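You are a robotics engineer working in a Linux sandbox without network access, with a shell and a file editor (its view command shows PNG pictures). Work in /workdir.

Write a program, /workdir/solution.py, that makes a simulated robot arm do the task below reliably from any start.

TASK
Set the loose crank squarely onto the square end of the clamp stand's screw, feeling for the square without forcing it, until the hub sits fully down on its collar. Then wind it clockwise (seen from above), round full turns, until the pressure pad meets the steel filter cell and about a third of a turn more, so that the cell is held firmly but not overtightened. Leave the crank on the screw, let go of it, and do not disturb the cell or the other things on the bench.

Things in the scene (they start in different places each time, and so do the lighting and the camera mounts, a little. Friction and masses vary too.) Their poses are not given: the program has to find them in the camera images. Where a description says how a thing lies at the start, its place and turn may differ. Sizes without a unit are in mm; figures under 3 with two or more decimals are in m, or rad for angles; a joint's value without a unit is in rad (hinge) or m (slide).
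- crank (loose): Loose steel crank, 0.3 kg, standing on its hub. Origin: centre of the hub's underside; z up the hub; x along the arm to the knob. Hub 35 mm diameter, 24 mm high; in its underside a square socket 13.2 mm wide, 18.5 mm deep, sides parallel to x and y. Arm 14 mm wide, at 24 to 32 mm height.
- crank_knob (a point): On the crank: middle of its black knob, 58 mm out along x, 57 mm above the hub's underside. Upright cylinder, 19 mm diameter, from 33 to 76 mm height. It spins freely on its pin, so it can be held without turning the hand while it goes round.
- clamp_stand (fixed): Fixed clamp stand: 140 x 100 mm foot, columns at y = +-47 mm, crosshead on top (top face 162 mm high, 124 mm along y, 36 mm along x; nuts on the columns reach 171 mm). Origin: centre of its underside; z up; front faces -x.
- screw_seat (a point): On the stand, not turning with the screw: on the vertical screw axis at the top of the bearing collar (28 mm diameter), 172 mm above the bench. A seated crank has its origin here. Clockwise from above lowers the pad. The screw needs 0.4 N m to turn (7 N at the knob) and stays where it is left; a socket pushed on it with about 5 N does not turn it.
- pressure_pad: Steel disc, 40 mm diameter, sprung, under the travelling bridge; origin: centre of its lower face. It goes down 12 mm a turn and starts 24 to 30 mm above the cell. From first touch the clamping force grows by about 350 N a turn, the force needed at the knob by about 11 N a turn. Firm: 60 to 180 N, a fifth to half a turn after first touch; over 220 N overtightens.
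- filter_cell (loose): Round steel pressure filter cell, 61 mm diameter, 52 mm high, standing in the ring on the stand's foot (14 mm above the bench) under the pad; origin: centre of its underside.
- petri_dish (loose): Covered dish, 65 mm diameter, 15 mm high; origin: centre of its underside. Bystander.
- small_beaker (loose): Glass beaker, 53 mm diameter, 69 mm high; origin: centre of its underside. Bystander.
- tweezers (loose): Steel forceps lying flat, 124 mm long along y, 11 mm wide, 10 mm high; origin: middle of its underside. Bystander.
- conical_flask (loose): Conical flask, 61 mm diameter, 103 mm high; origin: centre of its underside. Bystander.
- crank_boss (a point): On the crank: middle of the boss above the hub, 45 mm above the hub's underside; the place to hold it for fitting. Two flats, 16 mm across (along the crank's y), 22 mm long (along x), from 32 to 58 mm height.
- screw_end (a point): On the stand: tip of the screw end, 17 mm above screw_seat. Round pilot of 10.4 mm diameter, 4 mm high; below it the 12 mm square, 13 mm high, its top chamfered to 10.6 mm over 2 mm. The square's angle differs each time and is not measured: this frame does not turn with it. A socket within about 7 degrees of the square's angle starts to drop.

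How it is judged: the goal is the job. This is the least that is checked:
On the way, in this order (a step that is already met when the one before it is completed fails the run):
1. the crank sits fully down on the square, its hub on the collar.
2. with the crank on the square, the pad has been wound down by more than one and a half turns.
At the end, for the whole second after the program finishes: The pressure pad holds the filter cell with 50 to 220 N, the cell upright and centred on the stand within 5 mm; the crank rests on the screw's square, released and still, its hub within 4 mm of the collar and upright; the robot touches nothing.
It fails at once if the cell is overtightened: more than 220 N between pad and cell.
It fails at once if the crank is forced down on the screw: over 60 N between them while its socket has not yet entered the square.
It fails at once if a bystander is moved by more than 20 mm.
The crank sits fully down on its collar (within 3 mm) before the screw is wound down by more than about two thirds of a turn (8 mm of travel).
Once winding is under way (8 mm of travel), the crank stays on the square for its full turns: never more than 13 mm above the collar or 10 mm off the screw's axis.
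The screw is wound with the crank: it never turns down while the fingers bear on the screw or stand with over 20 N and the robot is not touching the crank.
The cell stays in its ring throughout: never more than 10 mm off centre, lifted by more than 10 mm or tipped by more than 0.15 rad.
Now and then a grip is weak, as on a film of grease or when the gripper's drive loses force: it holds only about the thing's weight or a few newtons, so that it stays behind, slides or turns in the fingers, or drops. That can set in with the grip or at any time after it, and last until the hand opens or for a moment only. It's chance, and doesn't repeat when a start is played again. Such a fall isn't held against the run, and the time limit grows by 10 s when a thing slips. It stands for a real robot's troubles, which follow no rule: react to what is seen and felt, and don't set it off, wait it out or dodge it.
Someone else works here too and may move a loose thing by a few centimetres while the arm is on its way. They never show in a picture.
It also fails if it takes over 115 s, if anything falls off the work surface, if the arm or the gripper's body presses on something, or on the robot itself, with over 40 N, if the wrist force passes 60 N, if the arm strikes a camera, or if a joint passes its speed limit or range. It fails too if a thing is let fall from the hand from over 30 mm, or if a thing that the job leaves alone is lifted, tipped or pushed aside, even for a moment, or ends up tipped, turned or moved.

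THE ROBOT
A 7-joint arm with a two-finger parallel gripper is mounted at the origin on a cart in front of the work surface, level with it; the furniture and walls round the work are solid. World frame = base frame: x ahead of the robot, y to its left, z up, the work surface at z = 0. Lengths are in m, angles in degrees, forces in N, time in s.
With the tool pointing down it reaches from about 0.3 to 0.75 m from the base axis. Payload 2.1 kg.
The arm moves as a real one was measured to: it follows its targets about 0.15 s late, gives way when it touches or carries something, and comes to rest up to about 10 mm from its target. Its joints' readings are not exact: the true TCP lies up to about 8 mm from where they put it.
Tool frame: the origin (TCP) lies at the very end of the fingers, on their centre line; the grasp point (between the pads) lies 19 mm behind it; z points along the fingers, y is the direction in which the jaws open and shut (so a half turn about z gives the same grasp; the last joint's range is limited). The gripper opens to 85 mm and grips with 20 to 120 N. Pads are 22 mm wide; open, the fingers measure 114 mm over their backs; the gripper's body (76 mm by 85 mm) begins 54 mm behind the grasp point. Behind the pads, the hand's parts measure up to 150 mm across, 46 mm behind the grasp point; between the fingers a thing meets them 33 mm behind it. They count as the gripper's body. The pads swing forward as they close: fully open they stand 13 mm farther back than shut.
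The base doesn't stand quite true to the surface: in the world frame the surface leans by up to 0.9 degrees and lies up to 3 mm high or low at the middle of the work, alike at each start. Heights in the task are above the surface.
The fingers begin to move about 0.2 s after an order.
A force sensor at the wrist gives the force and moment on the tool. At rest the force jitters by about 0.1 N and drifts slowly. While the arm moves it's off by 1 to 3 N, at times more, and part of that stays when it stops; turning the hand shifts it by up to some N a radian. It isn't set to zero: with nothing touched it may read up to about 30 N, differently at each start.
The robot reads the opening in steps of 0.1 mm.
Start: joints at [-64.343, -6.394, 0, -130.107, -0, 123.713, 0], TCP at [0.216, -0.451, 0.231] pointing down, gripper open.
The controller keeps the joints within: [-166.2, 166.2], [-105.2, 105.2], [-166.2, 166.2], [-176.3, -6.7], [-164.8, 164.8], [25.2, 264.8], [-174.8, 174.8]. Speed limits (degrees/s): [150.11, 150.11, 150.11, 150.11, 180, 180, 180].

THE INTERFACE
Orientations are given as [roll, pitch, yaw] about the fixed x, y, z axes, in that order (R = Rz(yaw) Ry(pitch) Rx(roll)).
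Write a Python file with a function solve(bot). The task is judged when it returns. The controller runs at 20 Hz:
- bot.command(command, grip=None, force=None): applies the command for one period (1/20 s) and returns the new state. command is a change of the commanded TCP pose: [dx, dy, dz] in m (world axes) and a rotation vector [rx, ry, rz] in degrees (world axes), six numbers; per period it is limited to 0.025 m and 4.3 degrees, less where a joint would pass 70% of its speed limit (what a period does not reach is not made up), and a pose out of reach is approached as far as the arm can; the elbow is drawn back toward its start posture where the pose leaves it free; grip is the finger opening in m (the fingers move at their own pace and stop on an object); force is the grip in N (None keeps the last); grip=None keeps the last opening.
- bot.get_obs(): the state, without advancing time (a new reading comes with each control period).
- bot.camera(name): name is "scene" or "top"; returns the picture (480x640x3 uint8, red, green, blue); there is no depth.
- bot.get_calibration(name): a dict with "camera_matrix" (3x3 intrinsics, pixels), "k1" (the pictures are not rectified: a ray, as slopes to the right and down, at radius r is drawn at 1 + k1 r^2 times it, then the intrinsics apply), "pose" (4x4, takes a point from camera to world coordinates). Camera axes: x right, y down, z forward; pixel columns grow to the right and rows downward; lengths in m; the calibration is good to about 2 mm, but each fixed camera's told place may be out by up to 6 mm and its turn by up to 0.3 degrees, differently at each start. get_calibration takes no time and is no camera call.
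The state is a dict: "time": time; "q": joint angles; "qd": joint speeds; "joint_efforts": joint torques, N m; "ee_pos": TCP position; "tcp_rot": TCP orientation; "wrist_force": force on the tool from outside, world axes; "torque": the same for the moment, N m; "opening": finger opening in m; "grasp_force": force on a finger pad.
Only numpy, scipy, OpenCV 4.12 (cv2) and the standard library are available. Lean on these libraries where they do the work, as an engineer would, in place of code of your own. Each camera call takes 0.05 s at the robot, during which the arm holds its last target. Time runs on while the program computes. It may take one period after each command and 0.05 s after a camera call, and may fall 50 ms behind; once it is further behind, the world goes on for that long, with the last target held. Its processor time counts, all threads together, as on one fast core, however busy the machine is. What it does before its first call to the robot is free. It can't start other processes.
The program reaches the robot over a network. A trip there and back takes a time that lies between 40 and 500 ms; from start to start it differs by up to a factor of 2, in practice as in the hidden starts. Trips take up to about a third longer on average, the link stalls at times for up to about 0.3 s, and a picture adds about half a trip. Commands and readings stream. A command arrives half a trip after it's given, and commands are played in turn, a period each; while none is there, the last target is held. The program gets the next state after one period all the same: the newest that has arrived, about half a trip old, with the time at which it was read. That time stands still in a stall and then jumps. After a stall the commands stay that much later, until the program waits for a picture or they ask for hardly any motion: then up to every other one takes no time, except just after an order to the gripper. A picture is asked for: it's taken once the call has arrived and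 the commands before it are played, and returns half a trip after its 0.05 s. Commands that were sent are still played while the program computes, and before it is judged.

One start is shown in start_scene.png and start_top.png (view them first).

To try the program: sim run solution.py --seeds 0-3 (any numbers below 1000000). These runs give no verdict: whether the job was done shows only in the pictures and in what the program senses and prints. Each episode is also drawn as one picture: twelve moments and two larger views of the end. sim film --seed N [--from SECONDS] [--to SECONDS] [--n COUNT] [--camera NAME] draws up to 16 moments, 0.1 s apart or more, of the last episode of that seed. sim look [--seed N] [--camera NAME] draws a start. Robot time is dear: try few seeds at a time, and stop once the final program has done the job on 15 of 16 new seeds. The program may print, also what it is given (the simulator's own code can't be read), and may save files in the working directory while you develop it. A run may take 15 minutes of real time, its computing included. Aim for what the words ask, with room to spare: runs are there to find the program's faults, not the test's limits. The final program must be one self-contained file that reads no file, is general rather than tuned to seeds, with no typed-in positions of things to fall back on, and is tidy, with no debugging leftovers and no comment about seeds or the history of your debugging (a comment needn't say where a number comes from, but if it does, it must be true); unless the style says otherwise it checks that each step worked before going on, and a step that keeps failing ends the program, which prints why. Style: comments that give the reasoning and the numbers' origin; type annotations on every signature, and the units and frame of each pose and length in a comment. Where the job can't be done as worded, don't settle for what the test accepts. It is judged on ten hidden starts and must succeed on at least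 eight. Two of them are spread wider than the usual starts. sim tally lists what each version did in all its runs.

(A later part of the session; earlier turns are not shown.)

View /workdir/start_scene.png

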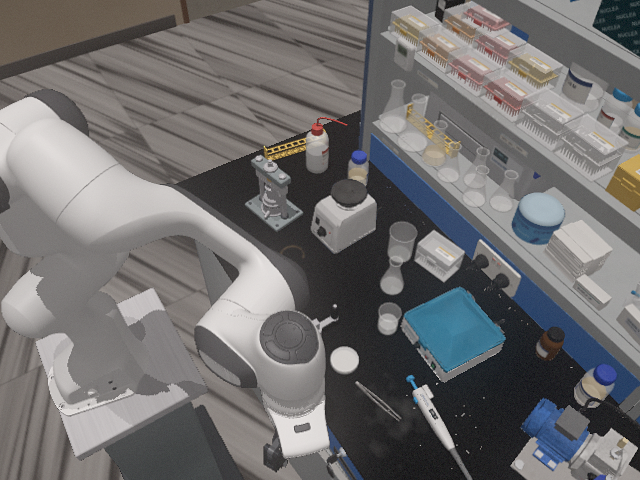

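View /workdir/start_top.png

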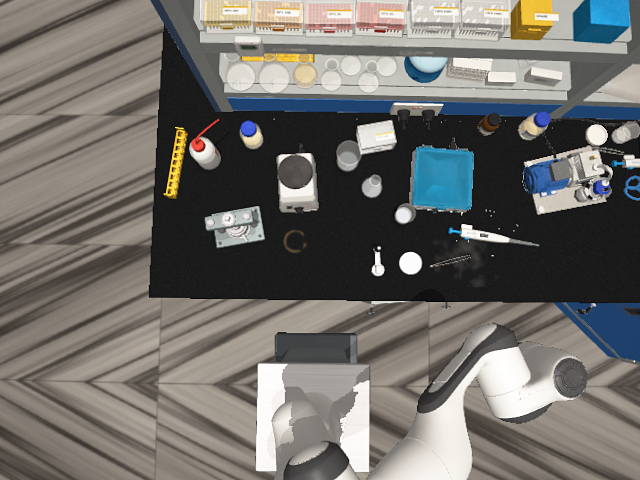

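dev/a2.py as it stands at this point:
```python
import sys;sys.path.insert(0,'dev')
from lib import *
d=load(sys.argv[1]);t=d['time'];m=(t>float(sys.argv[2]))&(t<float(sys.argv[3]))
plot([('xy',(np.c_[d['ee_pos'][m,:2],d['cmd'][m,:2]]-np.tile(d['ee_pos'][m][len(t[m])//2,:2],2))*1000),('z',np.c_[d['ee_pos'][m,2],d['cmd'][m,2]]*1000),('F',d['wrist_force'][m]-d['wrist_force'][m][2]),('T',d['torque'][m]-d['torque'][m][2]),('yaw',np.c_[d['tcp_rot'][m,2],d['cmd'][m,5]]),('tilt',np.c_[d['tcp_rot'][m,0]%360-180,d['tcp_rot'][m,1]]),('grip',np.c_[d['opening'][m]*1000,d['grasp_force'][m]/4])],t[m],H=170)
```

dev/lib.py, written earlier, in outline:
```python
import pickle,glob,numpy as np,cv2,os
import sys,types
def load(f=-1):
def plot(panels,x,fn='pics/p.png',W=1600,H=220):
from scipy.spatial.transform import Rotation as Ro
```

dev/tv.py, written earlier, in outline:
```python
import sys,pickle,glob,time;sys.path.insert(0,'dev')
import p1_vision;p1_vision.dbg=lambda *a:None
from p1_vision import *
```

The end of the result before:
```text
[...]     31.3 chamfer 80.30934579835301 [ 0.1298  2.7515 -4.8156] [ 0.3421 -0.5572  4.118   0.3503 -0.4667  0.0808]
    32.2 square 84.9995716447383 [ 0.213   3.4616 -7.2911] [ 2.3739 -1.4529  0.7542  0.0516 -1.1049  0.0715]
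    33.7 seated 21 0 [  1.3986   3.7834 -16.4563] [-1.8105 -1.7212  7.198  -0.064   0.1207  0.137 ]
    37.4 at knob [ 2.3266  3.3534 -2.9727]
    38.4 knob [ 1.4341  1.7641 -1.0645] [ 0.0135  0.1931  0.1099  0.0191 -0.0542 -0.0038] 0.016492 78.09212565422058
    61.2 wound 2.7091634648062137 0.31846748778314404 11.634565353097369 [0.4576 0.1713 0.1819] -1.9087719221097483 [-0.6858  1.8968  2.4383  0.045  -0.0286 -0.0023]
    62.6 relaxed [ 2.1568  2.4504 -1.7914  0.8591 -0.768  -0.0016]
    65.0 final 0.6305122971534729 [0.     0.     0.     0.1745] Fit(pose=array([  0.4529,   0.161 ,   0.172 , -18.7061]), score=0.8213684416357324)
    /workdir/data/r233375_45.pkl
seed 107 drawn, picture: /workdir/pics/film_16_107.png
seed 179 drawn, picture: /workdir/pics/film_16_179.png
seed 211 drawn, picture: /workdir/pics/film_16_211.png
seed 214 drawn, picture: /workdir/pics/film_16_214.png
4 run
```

```bash
cd /workdir; python3 dev/a2.py data/r233400_812.pkl 25 38; cat > dev/a8.py <<'E'
import sys;sys.path.insert(0,'dev')
from lib import *
from tv import *
ims=[];ims2=[]
for f,sg in [('data/r233468_333.pkl',1),('data/r233379_967.pkl',-1),('data/r233400_812.pkl',1),('data/r233375_45.pkl',1)]:
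    d=load(f);N={a[0]:(k,a) for k,a in d['notes']}
    i,j=np.unravel_index(np.abs(d['qd']).argmax(),d['qd'].shape);print('speed',d['time'][i],j+1,d['qd'][i],d['q'][i])
    k=N['touch'][0];p=[p for p in d['pics'] if p[1]<=k][-1];v=View(p[3],d['cal']['scene']);o=p[2];at=N['gauge'][1][1].pose
    hub,tip=N['touch'][1][1:3];seat=tip+N['seated'][1][3]/1000;ts=N['survey'][1][3];print(np.cos(N['wound'][1][5]-np.radians(d['tcp_rot'][N['seated'][0],2])))
    sg=np.sign(np.cos(N['wound'][1][5]-np.radians(d['tcp_rot'][N['seated'][0],2])))
    T=Ro.from_euler('xyz',o['tcp_rot'],degrees=True).as_matrix()@np.diag([sg,-sg,-1.]);e=ts+np.r_[(hub-seat)[:2],0]
    s,o_,t=held_crank(v,e,T)(np.r_[e,at[3:]]);ims.append(overlay(v,s,np.r_[o_,0],t,Z=12,size=480))
    v0=View([p for p in d['pics'] if p[0]=='scene'][0][3],d['cal']['scene']);yaw=N['survey'][1][2].pose[3]
    ims2.append(overlay(v0,STAND[2:],np.r_[ts[:2],0,yaw],Z=12,size=480))
cv2.imwrite('pics/c.png',np.vstack([np.hstack(ims),np.hstack(ims2)]))
E
python3 dev/a8.py
```

View /workdir/pics/p.png

View /workdir/pics/c.png

```text
speed 39.4667 1 [-102.364   -2.234  100.838   -0.045    9.206    0.047    0.321] [   4.132   -2.694   25.882 -127.8      1.863  125.821  174.145]
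0.999999995232959
speed 17.5833 7 [ 18.942 -18.459   7.347 -24.885   0.106   5.791  78.302] [  -4.239    9.674    2.942 -109.141   -0.864  116.478   -3.902]
-0.9999999990236358
speed 36.6667 1 [-104.725   -6.274  101.909   -0.059   17.415   -0.146   -0.686] [ -12.127   -3.777   37.622 -128.433    2.798  126.492  174.206]
0.9999999927315033
speed 16.4 7 [ 10.439   0.025   2.756  -0.192   0.537   0.03  -54.698] [   4.544   -5.396    2.579 -128.687   -0.853  123.357   58.783]
0.9999999994212013
```

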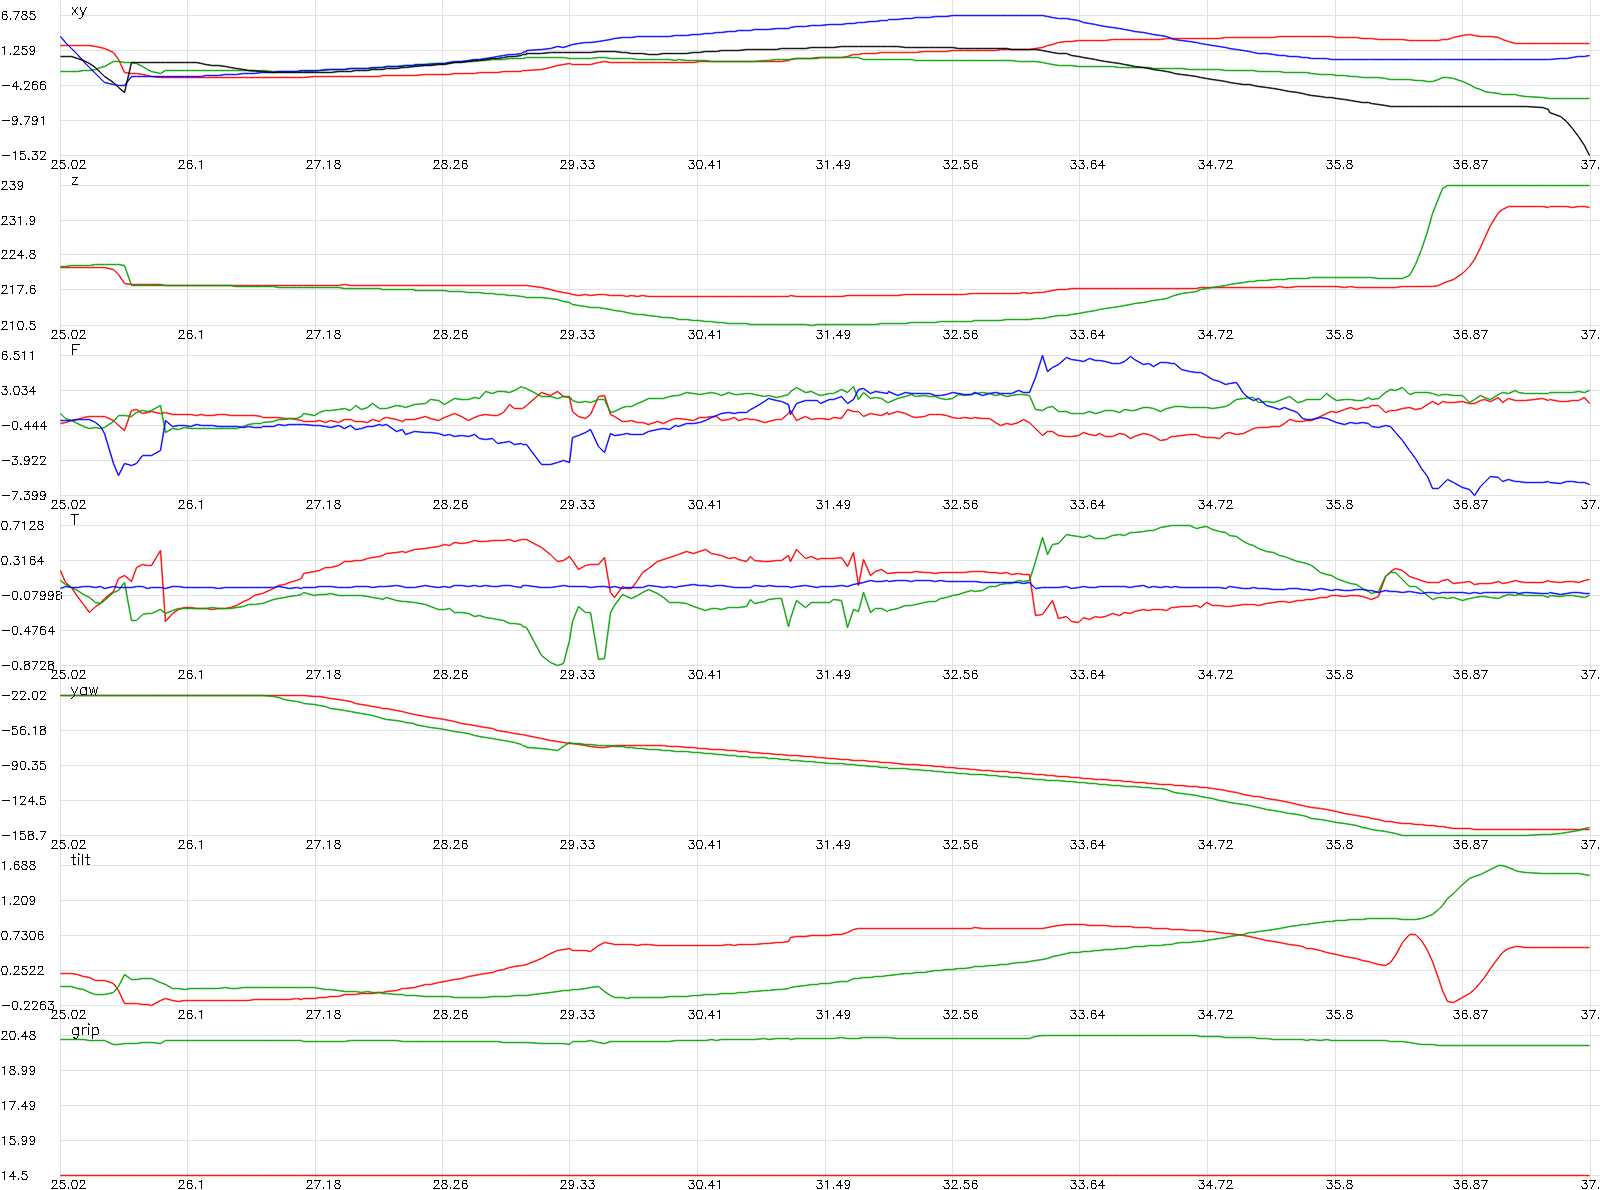

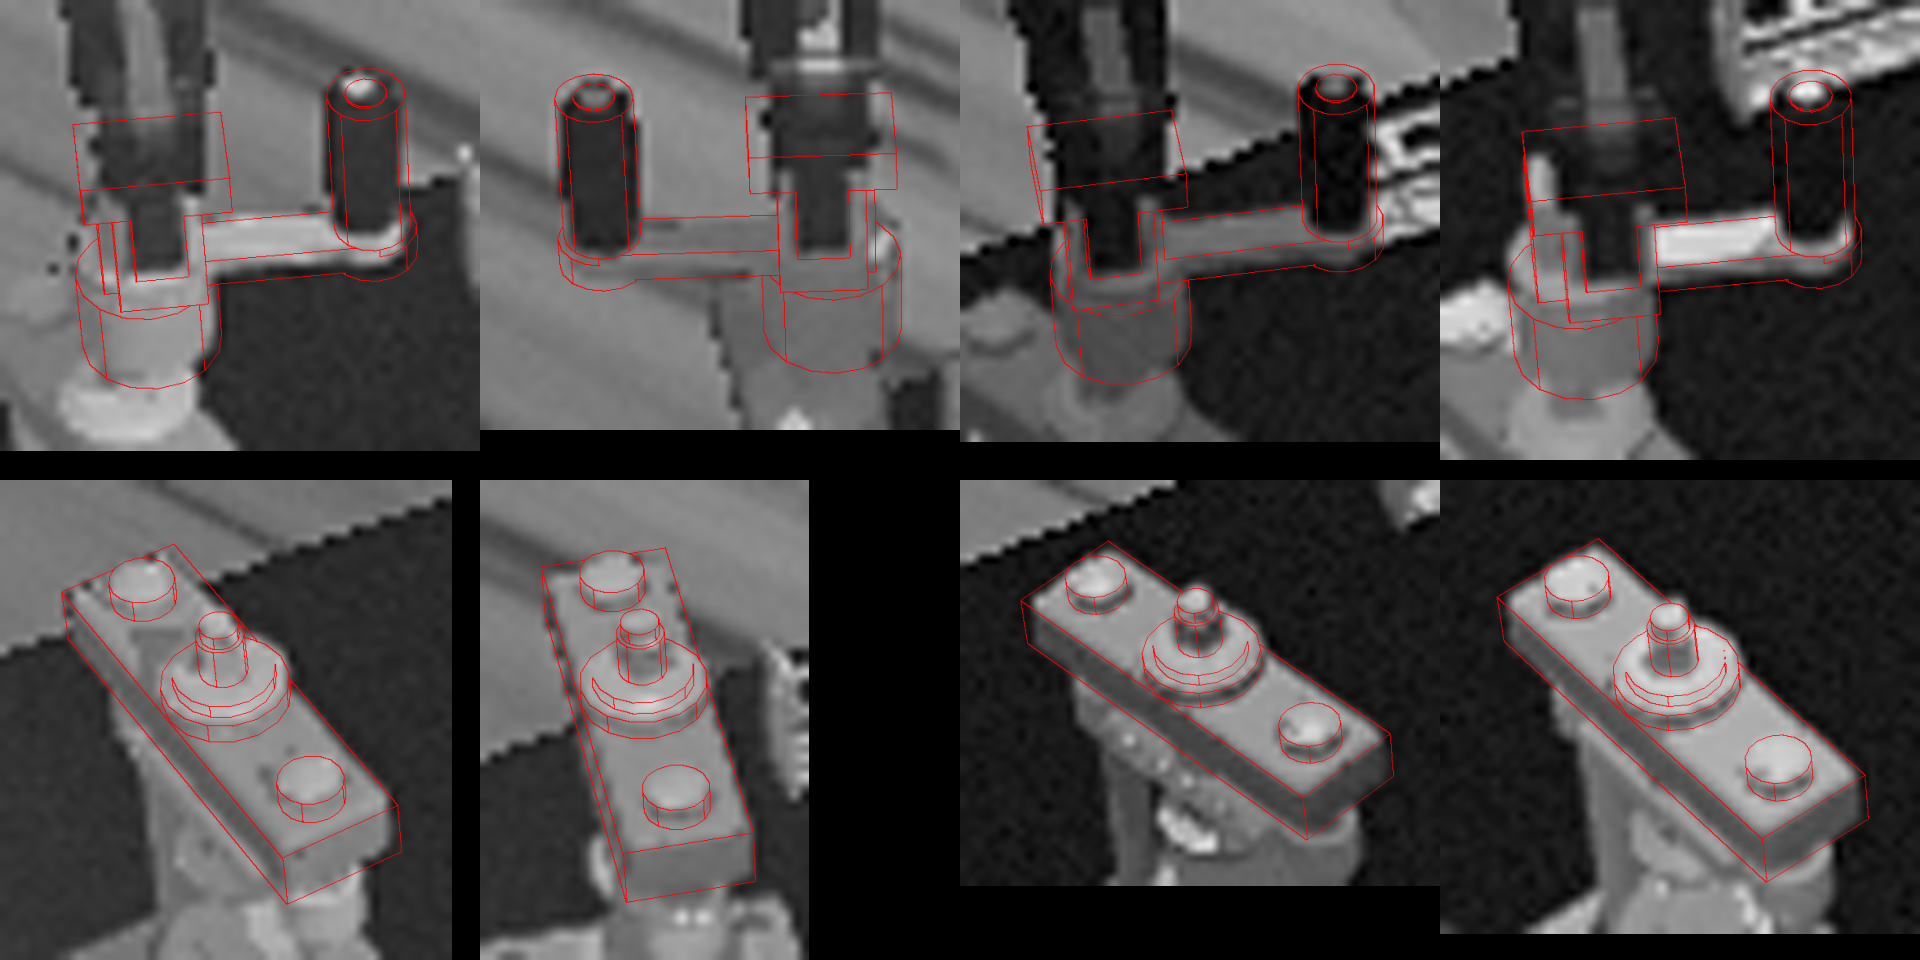

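```bash
cd /workdir; cat > dev/a9.py <<'E'
import sys;sys.path.insert(0,'dev')
from lib import *
from tv import *
def mk(v,hub,T,w,z0,top):
    side=np.sign((v.place-hub)@T[:,1])
    def model(at):
        x,z=at[4:]*1000
        f=[[box(x,side*11,22,7,z,z+37,0)],[box(x,side*17,13,6,z+14.8,z+45,1)],[box(x,side*18,w,24,z+z0,z+top,1)]]
        return CRANK+f,at[:3],T@rot_y(at[3])
    return model
for f in ['data/r233468_333.pkl','data/r233379_967.pkl','data/r233400_812.pkl','data/r233375_45.pkl']:
    d=load(f);L=d['notes'];N={a[0]:(k,a) for k,a in L};ts=N['survey'][1][3]
    sg=np.sign(np.cos(N['wound'][1][5]-np.radians(d['tcp_rot'][N['seated'][0],2])))
    for i,(k,a) in enumerate(L):
        if a[0]!='touch':continue
        kg,g=[(kk,b) for kk,b in L[:i] if b[0]=='gauge'][-1];pil=[b for _,b in L[i:] if b[0]=='pilot'][0];hub,tip=a[1:3]
        def view(k):
            p=[p for p in d['pics'] if p[1]<=k][-1];return View(p[3],d['cal']['scene']),Ro.from_euler('xyz',p[2]['tcp_rot'],degrees=True).as_matrix()@np.diag([sg,-sg,-1.])
        vg,Tg=view(kg);v,T=view(k);true=tip+pil[2]/1000;e=ts+np.r_[(hub-true)[:2],0]
        gf=fit_model(vg,mk(vg,g[1].pose[:3],Tg,27,46,55),g[1].pose,np.array([.0007,.0007,0,.015,.001,.001]))
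        print(f,'gauge',(gf.pose-g[1].pose)*1000,round(gf.score,2),'seat-pilot',(N['seated'][1][3]-pil[2])[:2])
        for s in(-.008,-.004,0,.004):
            r=fit_model(v,mk(v,e,T,27,46,55),np.r_[e+s*heading(1.2),gf.pose[3:]],np.array([.0007,.0007,0,0,0,0]),10);print('    ',((e-r.pose[:3])[:2]*1000).round(1),round(r.score,3),end='')
        print()
E
OPENBLAS_NUM_THREADS=1 python3 dev/a9.py
```

```text
data/r233468_333.pkl gauge [ 0.236  0.143  0.     9.659 -0.56  -0.072] 0.79 seat-pilot [0.342 2.425]
     [-1.3 -2.5] 0.814     [-1.3 -2.6] 0.815     [-1.3 -2.6] 0.816     [-1.3 -2.6] 0.815
data/r233468_333.pkl gauge [-0.025  0.1    0.    10.431 -0.52  -0.605] 0.79 seat-pilot [1.577 1.189]
     [ 0.8 -4.2] 0.81     [ 0.8 -4.2] 0.808     [ 0.8 -4.2] 0.809     [ 0.7 -4.3] 0.809
data/r233379_967.pkl gauge [ 0.371  0.185  0.     8.864  0.352 -0.104] 0.69 seat-pilot [2.216 1.485]
     [ 0.3 -0.9] 0.767     [ 0.4 -0.7] 0.766     [ 0.3 -0.8] 0.768     [ 0.4 -0.8] 0.765
data/r233400_812.pkl gauge [ 0.266  0.077  0.    -5.406  0.076  1.609] 0.73 seat-pilot [ 1.552 -0.063]
     [1.1 0.1] 0.724     [1.1 0. ] 0.724     [ 0.9 -0.3] 0.721     [ 0.9 -0.8] 0.718
data/r233400_812.pkl gauge [ 0.029  0.092  0.    -1.896  0.071 -0.114] 0.63 seat-pilot [2.34  0.857]
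     [ 1.5 -0.3] 0.732     [ 1.4 -0.4] 0.736     [ 1.3 -0.6] 0.735     [ 1.2 -1. ] 0.73
data/r233375_45.pkl gauge [ 0.306 -0.333  0.     2.547 -0.098  0.731] 0.8 seat-pilot [1.968 1.53 ]
     [ 0.6 -1.2] 0.79     [ 0.5 -1.3] 0.79     [ 0.5 -1.3] 0.792     [ 0.4 -1.6] 0.786
```

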